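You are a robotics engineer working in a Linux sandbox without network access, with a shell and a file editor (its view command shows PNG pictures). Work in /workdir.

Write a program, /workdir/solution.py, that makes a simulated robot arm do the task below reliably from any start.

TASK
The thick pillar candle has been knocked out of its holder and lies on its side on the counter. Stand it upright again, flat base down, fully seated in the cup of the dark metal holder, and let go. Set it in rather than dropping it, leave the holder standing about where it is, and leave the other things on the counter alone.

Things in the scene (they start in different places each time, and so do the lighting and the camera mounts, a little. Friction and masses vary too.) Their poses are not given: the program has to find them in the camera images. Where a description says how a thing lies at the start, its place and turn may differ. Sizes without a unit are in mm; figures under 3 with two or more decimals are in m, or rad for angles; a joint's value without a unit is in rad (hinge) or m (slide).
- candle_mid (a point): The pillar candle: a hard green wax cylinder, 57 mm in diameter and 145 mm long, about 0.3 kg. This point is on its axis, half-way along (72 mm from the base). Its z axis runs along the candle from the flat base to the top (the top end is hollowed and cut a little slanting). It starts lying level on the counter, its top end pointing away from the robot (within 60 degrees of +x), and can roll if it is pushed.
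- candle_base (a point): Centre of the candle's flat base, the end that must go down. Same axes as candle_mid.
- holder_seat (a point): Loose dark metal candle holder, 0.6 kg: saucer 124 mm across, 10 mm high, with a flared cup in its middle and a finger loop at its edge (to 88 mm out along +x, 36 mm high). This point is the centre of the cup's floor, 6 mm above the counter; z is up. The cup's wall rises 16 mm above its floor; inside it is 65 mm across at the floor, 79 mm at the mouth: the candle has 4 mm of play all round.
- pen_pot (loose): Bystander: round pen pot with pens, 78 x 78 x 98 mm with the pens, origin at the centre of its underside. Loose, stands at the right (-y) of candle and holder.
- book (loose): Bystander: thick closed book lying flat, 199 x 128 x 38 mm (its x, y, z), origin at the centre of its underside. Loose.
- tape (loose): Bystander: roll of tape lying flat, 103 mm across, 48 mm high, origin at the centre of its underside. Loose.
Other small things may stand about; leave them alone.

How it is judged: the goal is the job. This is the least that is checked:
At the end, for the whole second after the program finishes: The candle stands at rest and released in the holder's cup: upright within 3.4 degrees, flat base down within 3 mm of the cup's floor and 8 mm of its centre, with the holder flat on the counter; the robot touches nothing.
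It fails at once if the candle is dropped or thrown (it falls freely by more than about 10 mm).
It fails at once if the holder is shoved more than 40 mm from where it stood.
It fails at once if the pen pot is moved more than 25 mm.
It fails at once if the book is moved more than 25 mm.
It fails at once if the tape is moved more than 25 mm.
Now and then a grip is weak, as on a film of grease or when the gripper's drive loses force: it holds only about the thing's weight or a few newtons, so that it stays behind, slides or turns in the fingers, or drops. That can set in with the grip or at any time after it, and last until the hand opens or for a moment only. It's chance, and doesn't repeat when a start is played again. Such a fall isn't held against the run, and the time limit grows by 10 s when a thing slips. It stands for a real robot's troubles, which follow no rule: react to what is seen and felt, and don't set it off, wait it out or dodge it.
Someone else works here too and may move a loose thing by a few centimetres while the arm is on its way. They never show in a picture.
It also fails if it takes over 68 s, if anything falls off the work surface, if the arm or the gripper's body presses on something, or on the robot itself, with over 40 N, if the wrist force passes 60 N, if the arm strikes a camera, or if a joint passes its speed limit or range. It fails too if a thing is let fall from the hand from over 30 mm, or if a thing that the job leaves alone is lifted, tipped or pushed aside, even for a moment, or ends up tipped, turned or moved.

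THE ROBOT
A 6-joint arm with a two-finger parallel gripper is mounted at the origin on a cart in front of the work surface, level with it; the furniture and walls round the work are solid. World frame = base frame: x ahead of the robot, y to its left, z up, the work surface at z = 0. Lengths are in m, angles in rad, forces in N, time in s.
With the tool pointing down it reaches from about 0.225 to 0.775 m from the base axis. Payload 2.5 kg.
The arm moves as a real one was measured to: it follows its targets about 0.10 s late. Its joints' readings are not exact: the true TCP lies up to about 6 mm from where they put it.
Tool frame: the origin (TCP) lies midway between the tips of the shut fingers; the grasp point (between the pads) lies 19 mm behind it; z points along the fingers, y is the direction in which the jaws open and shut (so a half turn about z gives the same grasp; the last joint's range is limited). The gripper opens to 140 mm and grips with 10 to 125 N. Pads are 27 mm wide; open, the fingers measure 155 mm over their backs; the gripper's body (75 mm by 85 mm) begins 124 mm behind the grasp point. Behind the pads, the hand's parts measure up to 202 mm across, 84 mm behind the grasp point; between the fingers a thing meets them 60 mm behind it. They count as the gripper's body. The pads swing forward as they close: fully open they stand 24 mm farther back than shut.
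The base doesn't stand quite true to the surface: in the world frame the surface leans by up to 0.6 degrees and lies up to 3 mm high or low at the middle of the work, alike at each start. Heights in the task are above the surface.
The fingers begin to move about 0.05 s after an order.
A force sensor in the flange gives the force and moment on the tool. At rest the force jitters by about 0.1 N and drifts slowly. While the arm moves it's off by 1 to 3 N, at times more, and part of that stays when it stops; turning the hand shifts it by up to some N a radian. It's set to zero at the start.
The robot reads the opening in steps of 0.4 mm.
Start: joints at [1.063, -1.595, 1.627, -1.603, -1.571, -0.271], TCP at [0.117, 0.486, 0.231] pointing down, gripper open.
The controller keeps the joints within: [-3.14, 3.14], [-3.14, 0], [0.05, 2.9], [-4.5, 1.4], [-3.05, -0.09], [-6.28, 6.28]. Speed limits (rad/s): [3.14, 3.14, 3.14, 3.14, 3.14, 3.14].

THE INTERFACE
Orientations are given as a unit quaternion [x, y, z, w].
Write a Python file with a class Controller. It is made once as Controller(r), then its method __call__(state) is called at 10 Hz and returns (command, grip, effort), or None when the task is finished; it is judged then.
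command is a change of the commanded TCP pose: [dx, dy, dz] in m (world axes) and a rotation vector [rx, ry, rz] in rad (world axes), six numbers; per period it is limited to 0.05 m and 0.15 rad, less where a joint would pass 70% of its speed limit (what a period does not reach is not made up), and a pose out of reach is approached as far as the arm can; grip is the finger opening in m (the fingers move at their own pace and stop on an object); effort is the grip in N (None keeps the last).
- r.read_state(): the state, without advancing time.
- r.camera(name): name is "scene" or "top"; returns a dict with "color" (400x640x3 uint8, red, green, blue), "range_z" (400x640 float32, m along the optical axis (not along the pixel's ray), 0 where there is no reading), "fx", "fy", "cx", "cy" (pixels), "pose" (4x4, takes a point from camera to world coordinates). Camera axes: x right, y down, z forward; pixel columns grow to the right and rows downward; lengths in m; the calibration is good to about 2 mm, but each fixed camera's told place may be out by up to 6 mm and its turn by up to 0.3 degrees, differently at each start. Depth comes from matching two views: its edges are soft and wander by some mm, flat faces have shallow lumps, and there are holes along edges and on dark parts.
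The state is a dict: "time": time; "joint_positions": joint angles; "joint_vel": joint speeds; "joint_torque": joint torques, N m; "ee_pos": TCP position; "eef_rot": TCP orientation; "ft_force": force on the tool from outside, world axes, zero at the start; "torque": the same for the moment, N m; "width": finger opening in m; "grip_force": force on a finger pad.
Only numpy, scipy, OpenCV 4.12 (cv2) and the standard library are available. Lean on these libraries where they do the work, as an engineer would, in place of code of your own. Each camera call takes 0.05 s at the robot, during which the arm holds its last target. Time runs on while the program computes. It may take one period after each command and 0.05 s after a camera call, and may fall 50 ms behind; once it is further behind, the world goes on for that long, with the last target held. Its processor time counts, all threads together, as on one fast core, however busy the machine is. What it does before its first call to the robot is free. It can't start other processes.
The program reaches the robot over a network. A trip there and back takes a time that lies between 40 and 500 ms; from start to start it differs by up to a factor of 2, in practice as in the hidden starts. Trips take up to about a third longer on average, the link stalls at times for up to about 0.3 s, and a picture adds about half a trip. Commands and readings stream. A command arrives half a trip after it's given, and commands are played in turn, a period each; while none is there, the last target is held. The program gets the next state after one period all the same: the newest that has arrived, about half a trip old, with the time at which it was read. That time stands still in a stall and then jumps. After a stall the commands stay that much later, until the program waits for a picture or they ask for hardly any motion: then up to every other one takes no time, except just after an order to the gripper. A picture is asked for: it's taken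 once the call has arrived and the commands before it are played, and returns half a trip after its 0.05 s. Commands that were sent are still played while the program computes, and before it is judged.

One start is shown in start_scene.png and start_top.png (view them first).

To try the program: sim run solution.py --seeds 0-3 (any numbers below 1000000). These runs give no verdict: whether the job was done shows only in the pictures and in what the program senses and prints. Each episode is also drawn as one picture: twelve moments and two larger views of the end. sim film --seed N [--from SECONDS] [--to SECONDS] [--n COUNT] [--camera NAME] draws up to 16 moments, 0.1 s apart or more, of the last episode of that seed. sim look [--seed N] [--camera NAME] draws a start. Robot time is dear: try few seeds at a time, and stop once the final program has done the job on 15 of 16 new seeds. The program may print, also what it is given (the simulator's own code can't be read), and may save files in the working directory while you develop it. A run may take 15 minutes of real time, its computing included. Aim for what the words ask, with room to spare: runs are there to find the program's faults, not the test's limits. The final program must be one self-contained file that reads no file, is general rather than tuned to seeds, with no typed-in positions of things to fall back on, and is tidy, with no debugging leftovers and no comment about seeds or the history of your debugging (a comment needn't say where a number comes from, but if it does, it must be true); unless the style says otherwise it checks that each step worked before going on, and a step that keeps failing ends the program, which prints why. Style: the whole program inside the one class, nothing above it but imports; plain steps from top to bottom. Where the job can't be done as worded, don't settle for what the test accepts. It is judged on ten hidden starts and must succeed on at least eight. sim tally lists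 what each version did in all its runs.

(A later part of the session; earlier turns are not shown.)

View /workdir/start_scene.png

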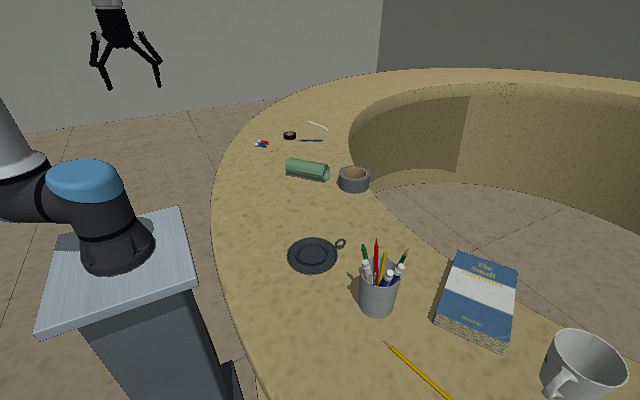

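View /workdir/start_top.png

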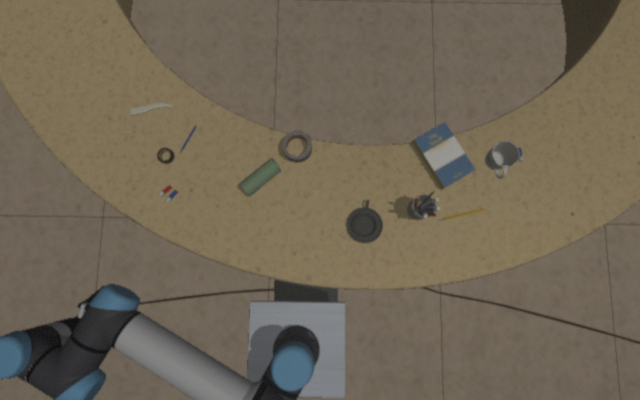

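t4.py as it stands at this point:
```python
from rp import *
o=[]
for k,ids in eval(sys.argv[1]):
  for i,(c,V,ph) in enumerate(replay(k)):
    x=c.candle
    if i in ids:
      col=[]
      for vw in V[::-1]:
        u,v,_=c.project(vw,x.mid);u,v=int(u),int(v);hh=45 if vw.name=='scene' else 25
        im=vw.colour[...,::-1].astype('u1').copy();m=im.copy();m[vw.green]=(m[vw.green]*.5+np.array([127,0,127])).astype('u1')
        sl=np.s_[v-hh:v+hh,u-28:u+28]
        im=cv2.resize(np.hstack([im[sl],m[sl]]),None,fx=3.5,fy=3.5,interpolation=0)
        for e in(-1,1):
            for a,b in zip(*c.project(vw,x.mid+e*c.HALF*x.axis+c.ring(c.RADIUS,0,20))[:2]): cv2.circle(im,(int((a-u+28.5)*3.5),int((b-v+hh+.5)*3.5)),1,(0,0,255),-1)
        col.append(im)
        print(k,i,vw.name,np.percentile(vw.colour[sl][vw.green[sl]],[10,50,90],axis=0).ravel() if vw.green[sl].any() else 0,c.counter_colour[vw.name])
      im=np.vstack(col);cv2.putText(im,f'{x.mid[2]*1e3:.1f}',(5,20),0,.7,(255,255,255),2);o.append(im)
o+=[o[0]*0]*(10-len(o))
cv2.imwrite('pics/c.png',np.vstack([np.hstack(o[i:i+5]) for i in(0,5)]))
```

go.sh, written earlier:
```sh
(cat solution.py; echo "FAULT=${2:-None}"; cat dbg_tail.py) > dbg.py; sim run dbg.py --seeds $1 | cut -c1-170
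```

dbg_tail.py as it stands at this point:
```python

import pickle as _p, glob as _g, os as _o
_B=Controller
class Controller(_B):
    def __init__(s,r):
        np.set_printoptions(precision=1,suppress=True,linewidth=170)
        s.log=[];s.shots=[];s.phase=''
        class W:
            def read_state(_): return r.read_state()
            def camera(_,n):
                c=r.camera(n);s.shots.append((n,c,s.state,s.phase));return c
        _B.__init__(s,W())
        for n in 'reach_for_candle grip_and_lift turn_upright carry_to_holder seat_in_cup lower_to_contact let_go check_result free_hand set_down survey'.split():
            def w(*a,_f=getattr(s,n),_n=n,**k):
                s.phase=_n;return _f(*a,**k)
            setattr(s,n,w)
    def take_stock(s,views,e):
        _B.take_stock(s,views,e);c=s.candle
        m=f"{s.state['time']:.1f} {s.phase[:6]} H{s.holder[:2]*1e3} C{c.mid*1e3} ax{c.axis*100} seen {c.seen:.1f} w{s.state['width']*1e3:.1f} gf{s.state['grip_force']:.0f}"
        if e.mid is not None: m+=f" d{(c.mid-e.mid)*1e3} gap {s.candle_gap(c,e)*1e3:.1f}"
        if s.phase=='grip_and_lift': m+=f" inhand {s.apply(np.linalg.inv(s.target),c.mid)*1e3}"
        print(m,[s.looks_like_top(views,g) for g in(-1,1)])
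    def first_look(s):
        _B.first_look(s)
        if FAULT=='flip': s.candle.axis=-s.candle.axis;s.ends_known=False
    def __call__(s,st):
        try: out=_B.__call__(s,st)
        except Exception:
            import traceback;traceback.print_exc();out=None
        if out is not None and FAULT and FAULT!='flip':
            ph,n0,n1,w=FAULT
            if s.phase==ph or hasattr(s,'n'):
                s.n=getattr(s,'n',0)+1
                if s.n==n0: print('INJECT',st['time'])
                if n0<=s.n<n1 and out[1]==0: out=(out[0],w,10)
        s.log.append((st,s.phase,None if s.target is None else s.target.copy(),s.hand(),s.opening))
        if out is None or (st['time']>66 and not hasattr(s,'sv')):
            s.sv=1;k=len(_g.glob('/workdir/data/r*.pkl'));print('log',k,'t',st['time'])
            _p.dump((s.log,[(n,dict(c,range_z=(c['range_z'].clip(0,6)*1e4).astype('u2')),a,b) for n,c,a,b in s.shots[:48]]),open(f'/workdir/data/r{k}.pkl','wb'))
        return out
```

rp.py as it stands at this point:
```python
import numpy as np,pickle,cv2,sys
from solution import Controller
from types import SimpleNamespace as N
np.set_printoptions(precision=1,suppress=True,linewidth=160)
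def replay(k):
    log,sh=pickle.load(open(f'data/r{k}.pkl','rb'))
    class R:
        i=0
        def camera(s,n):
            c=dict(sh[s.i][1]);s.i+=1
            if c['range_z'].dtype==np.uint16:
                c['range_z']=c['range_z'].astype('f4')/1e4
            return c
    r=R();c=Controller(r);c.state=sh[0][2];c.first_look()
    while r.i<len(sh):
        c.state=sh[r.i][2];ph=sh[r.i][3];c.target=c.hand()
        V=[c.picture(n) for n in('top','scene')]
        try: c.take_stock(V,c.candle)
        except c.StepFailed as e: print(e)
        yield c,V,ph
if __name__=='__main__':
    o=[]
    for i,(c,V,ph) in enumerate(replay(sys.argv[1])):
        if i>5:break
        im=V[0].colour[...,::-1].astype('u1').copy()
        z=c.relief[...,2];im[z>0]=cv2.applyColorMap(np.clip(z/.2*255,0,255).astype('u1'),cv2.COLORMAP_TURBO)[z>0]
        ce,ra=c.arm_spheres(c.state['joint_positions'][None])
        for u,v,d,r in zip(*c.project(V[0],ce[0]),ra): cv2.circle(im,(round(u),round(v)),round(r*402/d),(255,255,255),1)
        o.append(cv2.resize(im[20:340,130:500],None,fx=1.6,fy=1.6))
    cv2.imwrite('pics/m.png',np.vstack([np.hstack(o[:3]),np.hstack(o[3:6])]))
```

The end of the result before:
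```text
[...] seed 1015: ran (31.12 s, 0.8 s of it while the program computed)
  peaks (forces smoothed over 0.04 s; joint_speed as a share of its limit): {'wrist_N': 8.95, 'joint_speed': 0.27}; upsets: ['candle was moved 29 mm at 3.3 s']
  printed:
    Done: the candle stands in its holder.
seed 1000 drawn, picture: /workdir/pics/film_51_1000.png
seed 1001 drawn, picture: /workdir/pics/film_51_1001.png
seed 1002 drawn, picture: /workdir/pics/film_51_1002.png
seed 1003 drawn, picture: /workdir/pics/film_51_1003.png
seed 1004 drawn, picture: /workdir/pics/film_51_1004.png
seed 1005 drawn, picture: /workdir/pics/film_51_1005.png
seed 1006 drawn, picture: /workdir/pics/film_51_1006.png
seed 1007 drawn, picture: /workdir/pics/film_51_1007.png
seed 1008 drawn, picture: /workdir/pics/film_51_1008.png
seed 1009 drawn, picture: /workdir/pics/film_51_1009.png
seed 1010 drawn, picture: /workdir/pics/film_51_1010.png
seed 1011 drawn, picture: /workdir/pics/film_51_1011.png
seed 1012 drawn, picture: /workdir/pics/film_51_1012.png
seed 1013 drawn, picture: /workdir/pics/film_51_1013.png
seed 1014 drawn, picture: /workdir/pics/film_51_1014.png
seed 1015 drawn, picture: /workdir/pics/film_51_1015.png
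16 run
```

```bash
cd /workdir; rm data/r*.pkl; sed -i "s/st\['time'\]>66/st['time']>SAVE/; s/^_B=Controller/_B=Controller;SAVE=30.3/" dbg_tail.py; sh go.sh 1011;  sh go.sh 1000
```

View /workdir/pics/film_51_1000.png

View /workdir/pics/film_51_1011.png

```text
seed 1011: ran (11.99 s, 2.64 s of it while the program computed)
  peaks (forces smoothed over 0.04 s; joint_speed as a share of its limit): {'wrist_N': 2.0, 'joint_speed': 0.24}; upsets: ['candle was moved 32 mm at 4.8 s']
  printed:
    0.0  H[487.7  85.2] C[ 523.  -329.8   28.5] ax[ 53.1 -84.7   0. ] seen 2.6 w139.9 gf0 [None, None]
    6.0 reach_ H[487.9  85. ] C[ 492.4 -341.7   28.5] ax[ 49.2 -87.    0. ] seen 2.2 w77.1 gf0 d[-30.6 -11.8   0. ] gap 36.0 [None, None]
    Try 1 failed at 6.0 s: there is no room to grasp the candle and take it to the cup.
    7.1 survey H[487.9  85. ] C[ 492.5 -341.7   28.5] ax[ 49.6 -86.8   0. ] seen 2.2 w77.1 gf0 d[ 0.1 -0.   0. ] gap 0.4 [None, None]
    Try 2 failed at 7.1 s: there is no room to grasp the candle and take it to the cup.
    8.2 survey H[487.8  84.9] C[ 492.7 -341.8   28.5] ax[ 49.6 -86.9   0. ] seen 2.2 w77.1 gf0 d[ 0.1 -0.1  0. ] gap 0.2 [None, None]
    Try 3 failed at 8.2 s: there is no room to grasp the candle and take it to the cup.
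    9.3 survey H[487.8  84.8] C[ 492.7 -341.6   28.5] ax[ 48.9 -87.2   0. ] seen 2.2 w77.1 gf0 d[0.  0.2 0. ] gap 0.7 [None, None]
    Try 4 failed at 9.3 s: there is no room to grasp the candle and take it to the cup.
    10.3 survey H[487.8  84.9] C[ 492.5 -341.8   28.5] ax[ 49.2 -87.1   0. ] seen 2.2 w77.1 gf0 d[-0.2 -0.2  0. ] gap 0.5 [None, None]
    Try 5 failed at 10.3 s: there is no room to grasp the candle and take it to the cup.
    Stopped after 5 tries: there is no room to grasp the candle and take it to the cup.
    log 0 t 9.7583
seed 1011 drawn, picture: /workdir/pics/film_52_1011.png
1 run
seed 1000: ran (46.28 s, 2.2 s of it while the program computed)
  peaks (forces smoothed over 0.04 s; joint_speed as a share of its limit): {'wrist_N': 58.11, 'joint_speed': 0.29}; upsets: ['candle was moved 30 mm at 3.1 s']
  printed:
    0.0  H[464.1 244.6] C[ 431.8 -264.7   28.5] ax[ 87.4 -48.6   0. ] seen 3.7 w139.9 gf0 [None, None]
    4.7 reach_ H[464.2 244.6] C[ 421.7 -237.2   28.5] ax[ 87.  -49.2   0. ] seen 3.7 w105.1 gf0 d[-10.1  27.5   0. ] gap 29.7 [None, None]
    5.8 reach_ H[464.1 244.6] C[ 421.5 -237.4   28.5] ax[ 87.3 -48.8   0. ] seen 3.7 w105.1 gf0 d[-0.2 -0.3  0. ] gap 0.7 [None, None]
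    8.4 reach_ H[464.2 244.5] C[ 421.4 -237.1   28.5] ax[ 87.3 -48.8   0. ] seen 2.9 w105.1 gf0 d[-0.1  0.3  0. ] gap 0.4 [None, None]
    10.3 grip_a H[464.1 244.4] C[ 419.7 -239.3   53.3] ax[ 86.2 -50.7   2.5] seen 3.1 w55.6 gf30 d[-1.6 -2.2 -0.2] gap 4.7 inhand [-1.7  2.5  3.9] [None, None]
    13.8 turn_u H[463.3 244.3] C[ 426.2 -249.9  136.2] ax[-4.5 -0.7 99.9] seen 3.2 w55.6 gf30 d[  6.4 -10.5   3.7] gap 14.5 [None, True]
    15.8 carry_ H[462.2 243.3] C[ 480.8 -136.6  131.8] ax[  0.1   0.1 100. ] seen 2.5 w55.6 gf30 d[-1.6  0.2 -0.7] gap 1.8 [None, True]
    17.8 carry_ H[463.2 243.1] C[505.  -11.7 133. ] ax[ 7.2 -3.8 99.7] seen 1.7 w55.6 gf30 d[-2.2  0.   0.5] gap 7.9 [None, True]
    19.8 carry_ H[463.4 244.7] C[502.9 117.3 133. ] ax[-3.6  3.8 99.9] seen 1.6 w55.6 gf30 d[2.3 0.  0.5] gap 5.6 [None, True]
    21.8 seat_i H[463.6 245. ] C[459.7 242.9 133.8] ax[ 4.6 -1.7 99.9] seen 1.4 w55.6 gf30 d[-3.8 -1.8  1.3] gap 7.2 [None, True]
    23.4 seat_i H[463.6 244.6] C[465.  245.8 102.4] ax[  1.4   0.3 100. ] seen 1.3 w55.6 gf30 d[ 1.4  0.8 -0.1] gap 2.6 [None, True]
    26.5 lower_ H[463.7 244.7] C[462.9 244.2 113.7] ax[-1.1 -3.  99.9] seen 1.1 w55.6 gf30 d[-0.8 -0.4 30.2] gap 30.3 [None, True]
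    Try 1 failed at 27.0 s: the hand met something on its way.
    27.6 free_h H[463.8 244.6] C[464.9 244.9 114. ] ax[-3.5 -1.8 99.9] seen 1.1 w55.6 gf30 d[1.2 0.4 0.7] gap 4.2 [None, True]
    Try 2 failed at 28.2 s: the hand met something on its way.
    28.8 free_h H[463.9 244.8] C[465.6 244.4 112.4] ax[  0.3   2.1 100. ] seen 1.1 w55.6 gf31 d[-0.3  0.1 -0.5] gap 1.7 [None, True]
    Try 3 failed at 29.4 s: the hand met something on its way.
    30.1 free_h H[463.9 244.6] C[466.6 243.5 113.8] ax[-1.2  4.2 99.9] seen 1.0 w55.6 gf30 d[ 0.1 -0.7  2.5] gap 4.6 [None, True]
    log 1 t 30.35
    32.9 survey H[464.3 244.7] C[467.6 244.  113.9] ax[ -0.4   0.2 100. ] seen 1.1 w90.0 gf0 d[1.  0.5 1.1] gap 2.2 [None, True]
    34.2 reach_ H[464.2 244.6] C[465.8 243.1 113.9] ax[-7.6  0.1 99.7] seen 1.2 w105.1 gf0 d[-1.8 -0.9 -0.1] gap 7.1 [None, True]
    37.0 reach_ H[464.  244.3] C[467.4 243.8  80.8] ax[ -1.6   0.7 100. ] seen 1.3 w105.1 gf0 d[  1.6   0.7 -33.1] gap 33.4 [None, True]
    Try 4 failed at 37.0 s: the candle moved as the hand came down.
    38.8 survey H[464.2 244.6] C[467.9 242.9 113.8] ax[-6.7  8.3 99.4] seen 1.1 w105.1 gf0 d[ 0.6 -0.8 33. ] gap 34.3 [None, True]
    39.9 reach_ H[464.3 244.6] C[467.1 243.3 112.4] ax[-4.3 -2.  99.9] seen 1.1 w105.1 gf0 d[-0.9  0.4 -1.3] gap 8.4 [None, True]
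    40.9 reach_ H[464.2 244.5] C[466.9 242.8 113.7] ax[-1.9 -2.7 99.9] seen 1.2 w105.1 gf0 d[-0.2 -0.5  1.3] gap 2.3 [None, True]
    43.6 reach_ H[464.2 244.5] C[466.4 244.   80. ] ax[ -2.7  -0.7 100. ] seen 1.3 w105.1 gf0 d[ -0.6   1.2 -33.7] gap 33.8 [None, True]
    Try 5 failed at 43.6 s: the candle moved as the hand came down.
    Stopped after 5 tries: the candle moved as the hand came down.
    log 2 t 44.85
seed 1000 drawn, picture: /workdir/pics/film_53_1000.png
1 run
```

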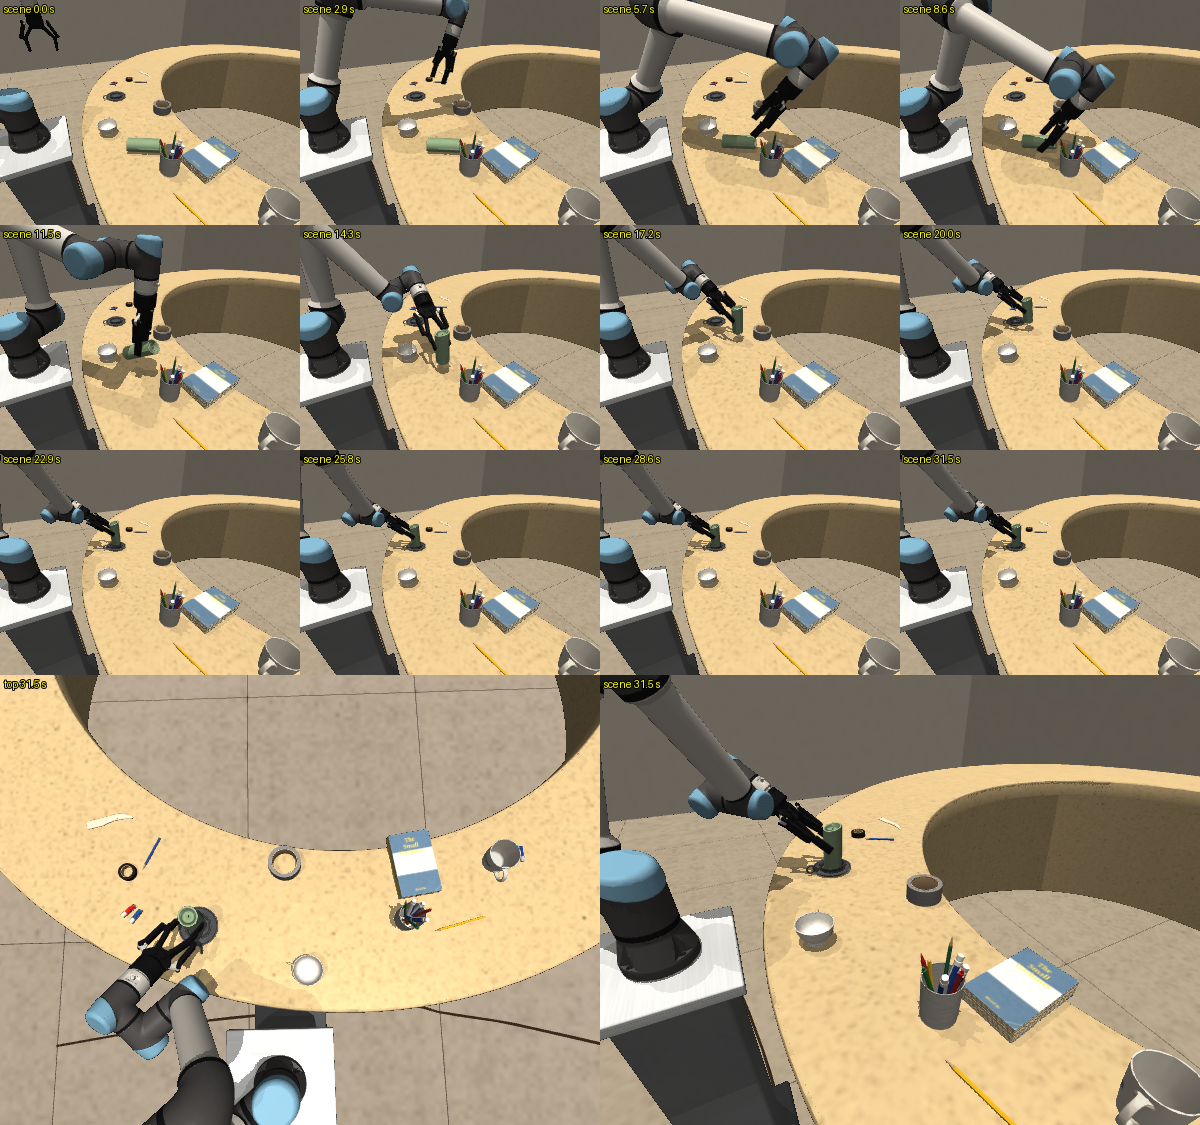

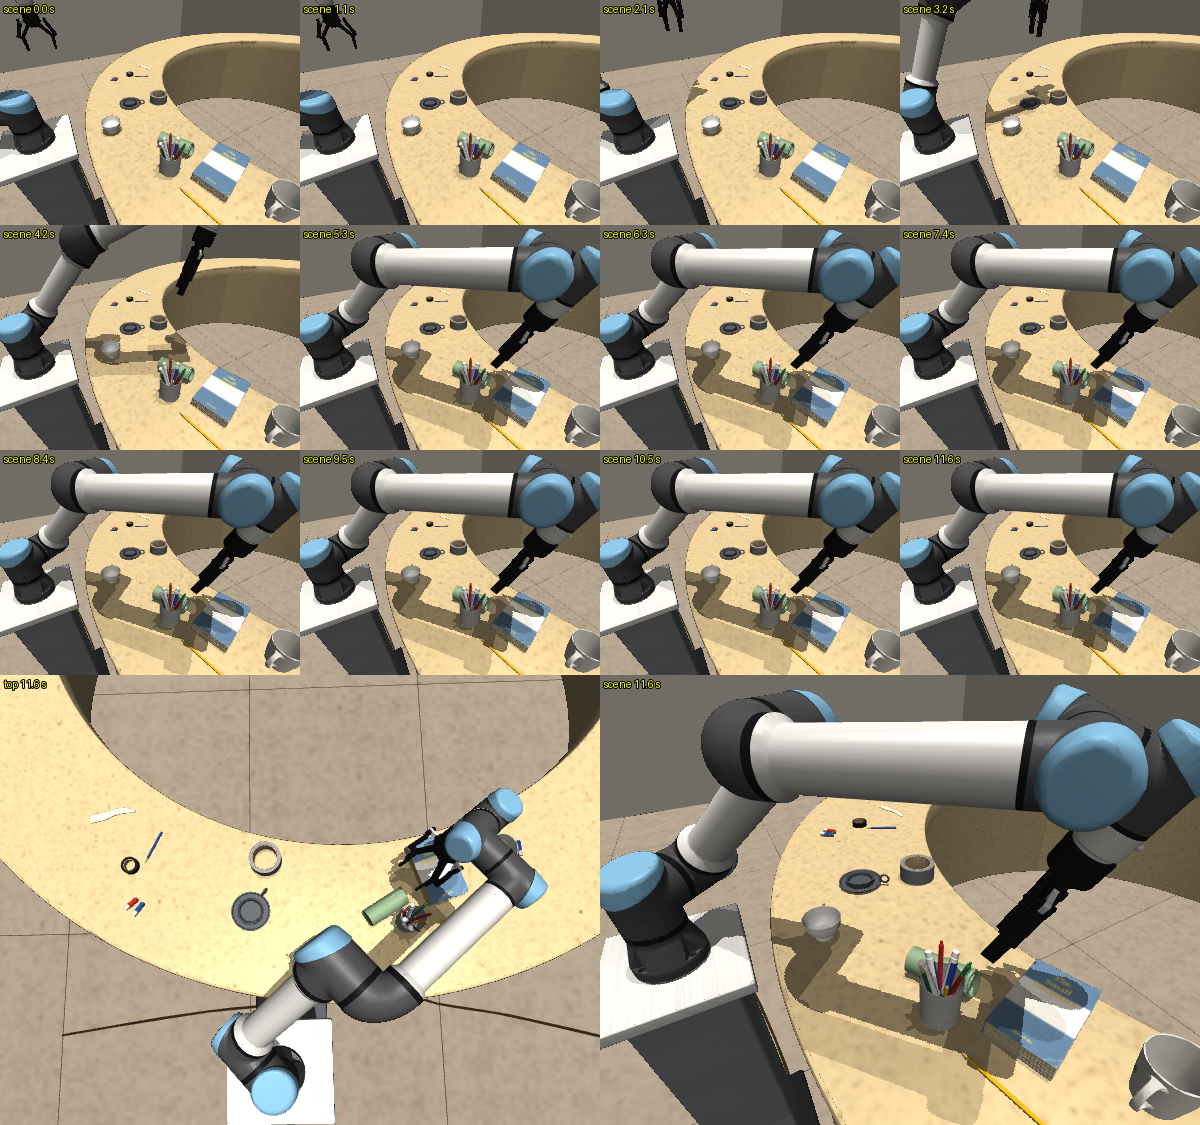

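```bash
cd /workdir; sed -i 's/        try: c.take_stock(V,c.candle)/        if c.hand()[2,2]>-.7 and c.fingers_on_candle() and c.candle.axis[2]<.5: c.candle=N(mid=c.candle.mid,axis=c.unit(c.UP+.01))\n        try: c.take_stock(V,c.candle)/' rp.py; python3 t4.py "[(2,[4,6,8,9,10,14]),(0,[0])]"; cp pics/c.png pics/c1.png; python3 - <<'E'
from rp import *
for c,V,ph in replay(0): break
x=c.candle;P=c.obstacles.data;im=np.zeros((700,700,3),'u1')
for p in P[np.argsort(P[:,2])]:
    u,v=350-(p[1]-x.mid[1])*2000,350-(p[0]-x.mid[0])*2000
    cv2.circle(im,(int(u),int(v)),3,[int(t) for t in cv2.applyColorMap(np.uint8([[min(255,p[2]*1500)]]),cv2.COLORMAP_TURBO)[0,0]],-1)
for p in c.wax_in_hand(np.eye(4),x): cv2.circle(im,(int(350-(p[1]-x.mid[1])*2000),int(350-(p[0]-x.mid[0])*2000)),3,(255,255,255),-1)
t=V[0];u,v,_=c.project(t,x.mid);u,v=int(u),int(v)
cv2.imwrite('pics/m.png',np.hstack([im,cv2.resize(t.colour[v-50:v+50,u-50:u+50,::-1].astype('u1'),(700,700))]))
E
```

View /workdir/pics/c1.png

View /workdir/pics/m.png

```text
2 4 scene [ 73.   77.   56.   79.   84.   62.  125.2 148.2 111. ] [200. 177. 123.]
2 4 top [ 36.   40.   32.9  81.   93.   73.  101.  115.1  91. ] [147. 128.  94.]
2 6 scene [ 73.  76.  55.  78.  82.  60. 115. 135. 100.] [200. 177. 123.]
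2 6 top [ 54.5  63.   50.   84.   97.   76.  101.  115.   91. ] [147. 128.  94.]
2 8 scene [ 66.   70.   52.   73.   78.   58.  100.  118.   88.7] [200. 177. 123.]
2 8 top [ 34.  39.  32.  78.  90.  71.  99. 113.  89.] [147. 128.  94.]
2 9 scene [ 68.   72.   53.   75.   80.   59.  107.6 127.   96. ] [200. 177. 123.]
2 9 top [ 34.  39.  31.  76.  88.  70.  98. 112.  88.] [147. 128.  94.]
2 10 scene [ 70.   73.   54.   76.   81.   60.  121.  144.  109.2] [200. 177. 123.]
2 10 top [ 35.   40.   33.4  76.   87.   69.   98.  112.   88. ] [147. 128.  94.]
the candle is not in sight
2 14 scene [ 72.   75.3  56.   78.   82.   60.  121.7 147.8 109.4] [200. 177. 123.]
2 14 top [ 36.   41.   33.3  75.   85.   68.   98.  112.   88. ] [147. 128.  94.]
0 0 scene [ 64.6  76.   56.  134.  168.  130.  166.  206.  161. ] [193. 173. 123.]
0 0 top [ 73.  82.  66.  96. 112.  91. 109. 127. 102.] [137. 129.  97.]
```

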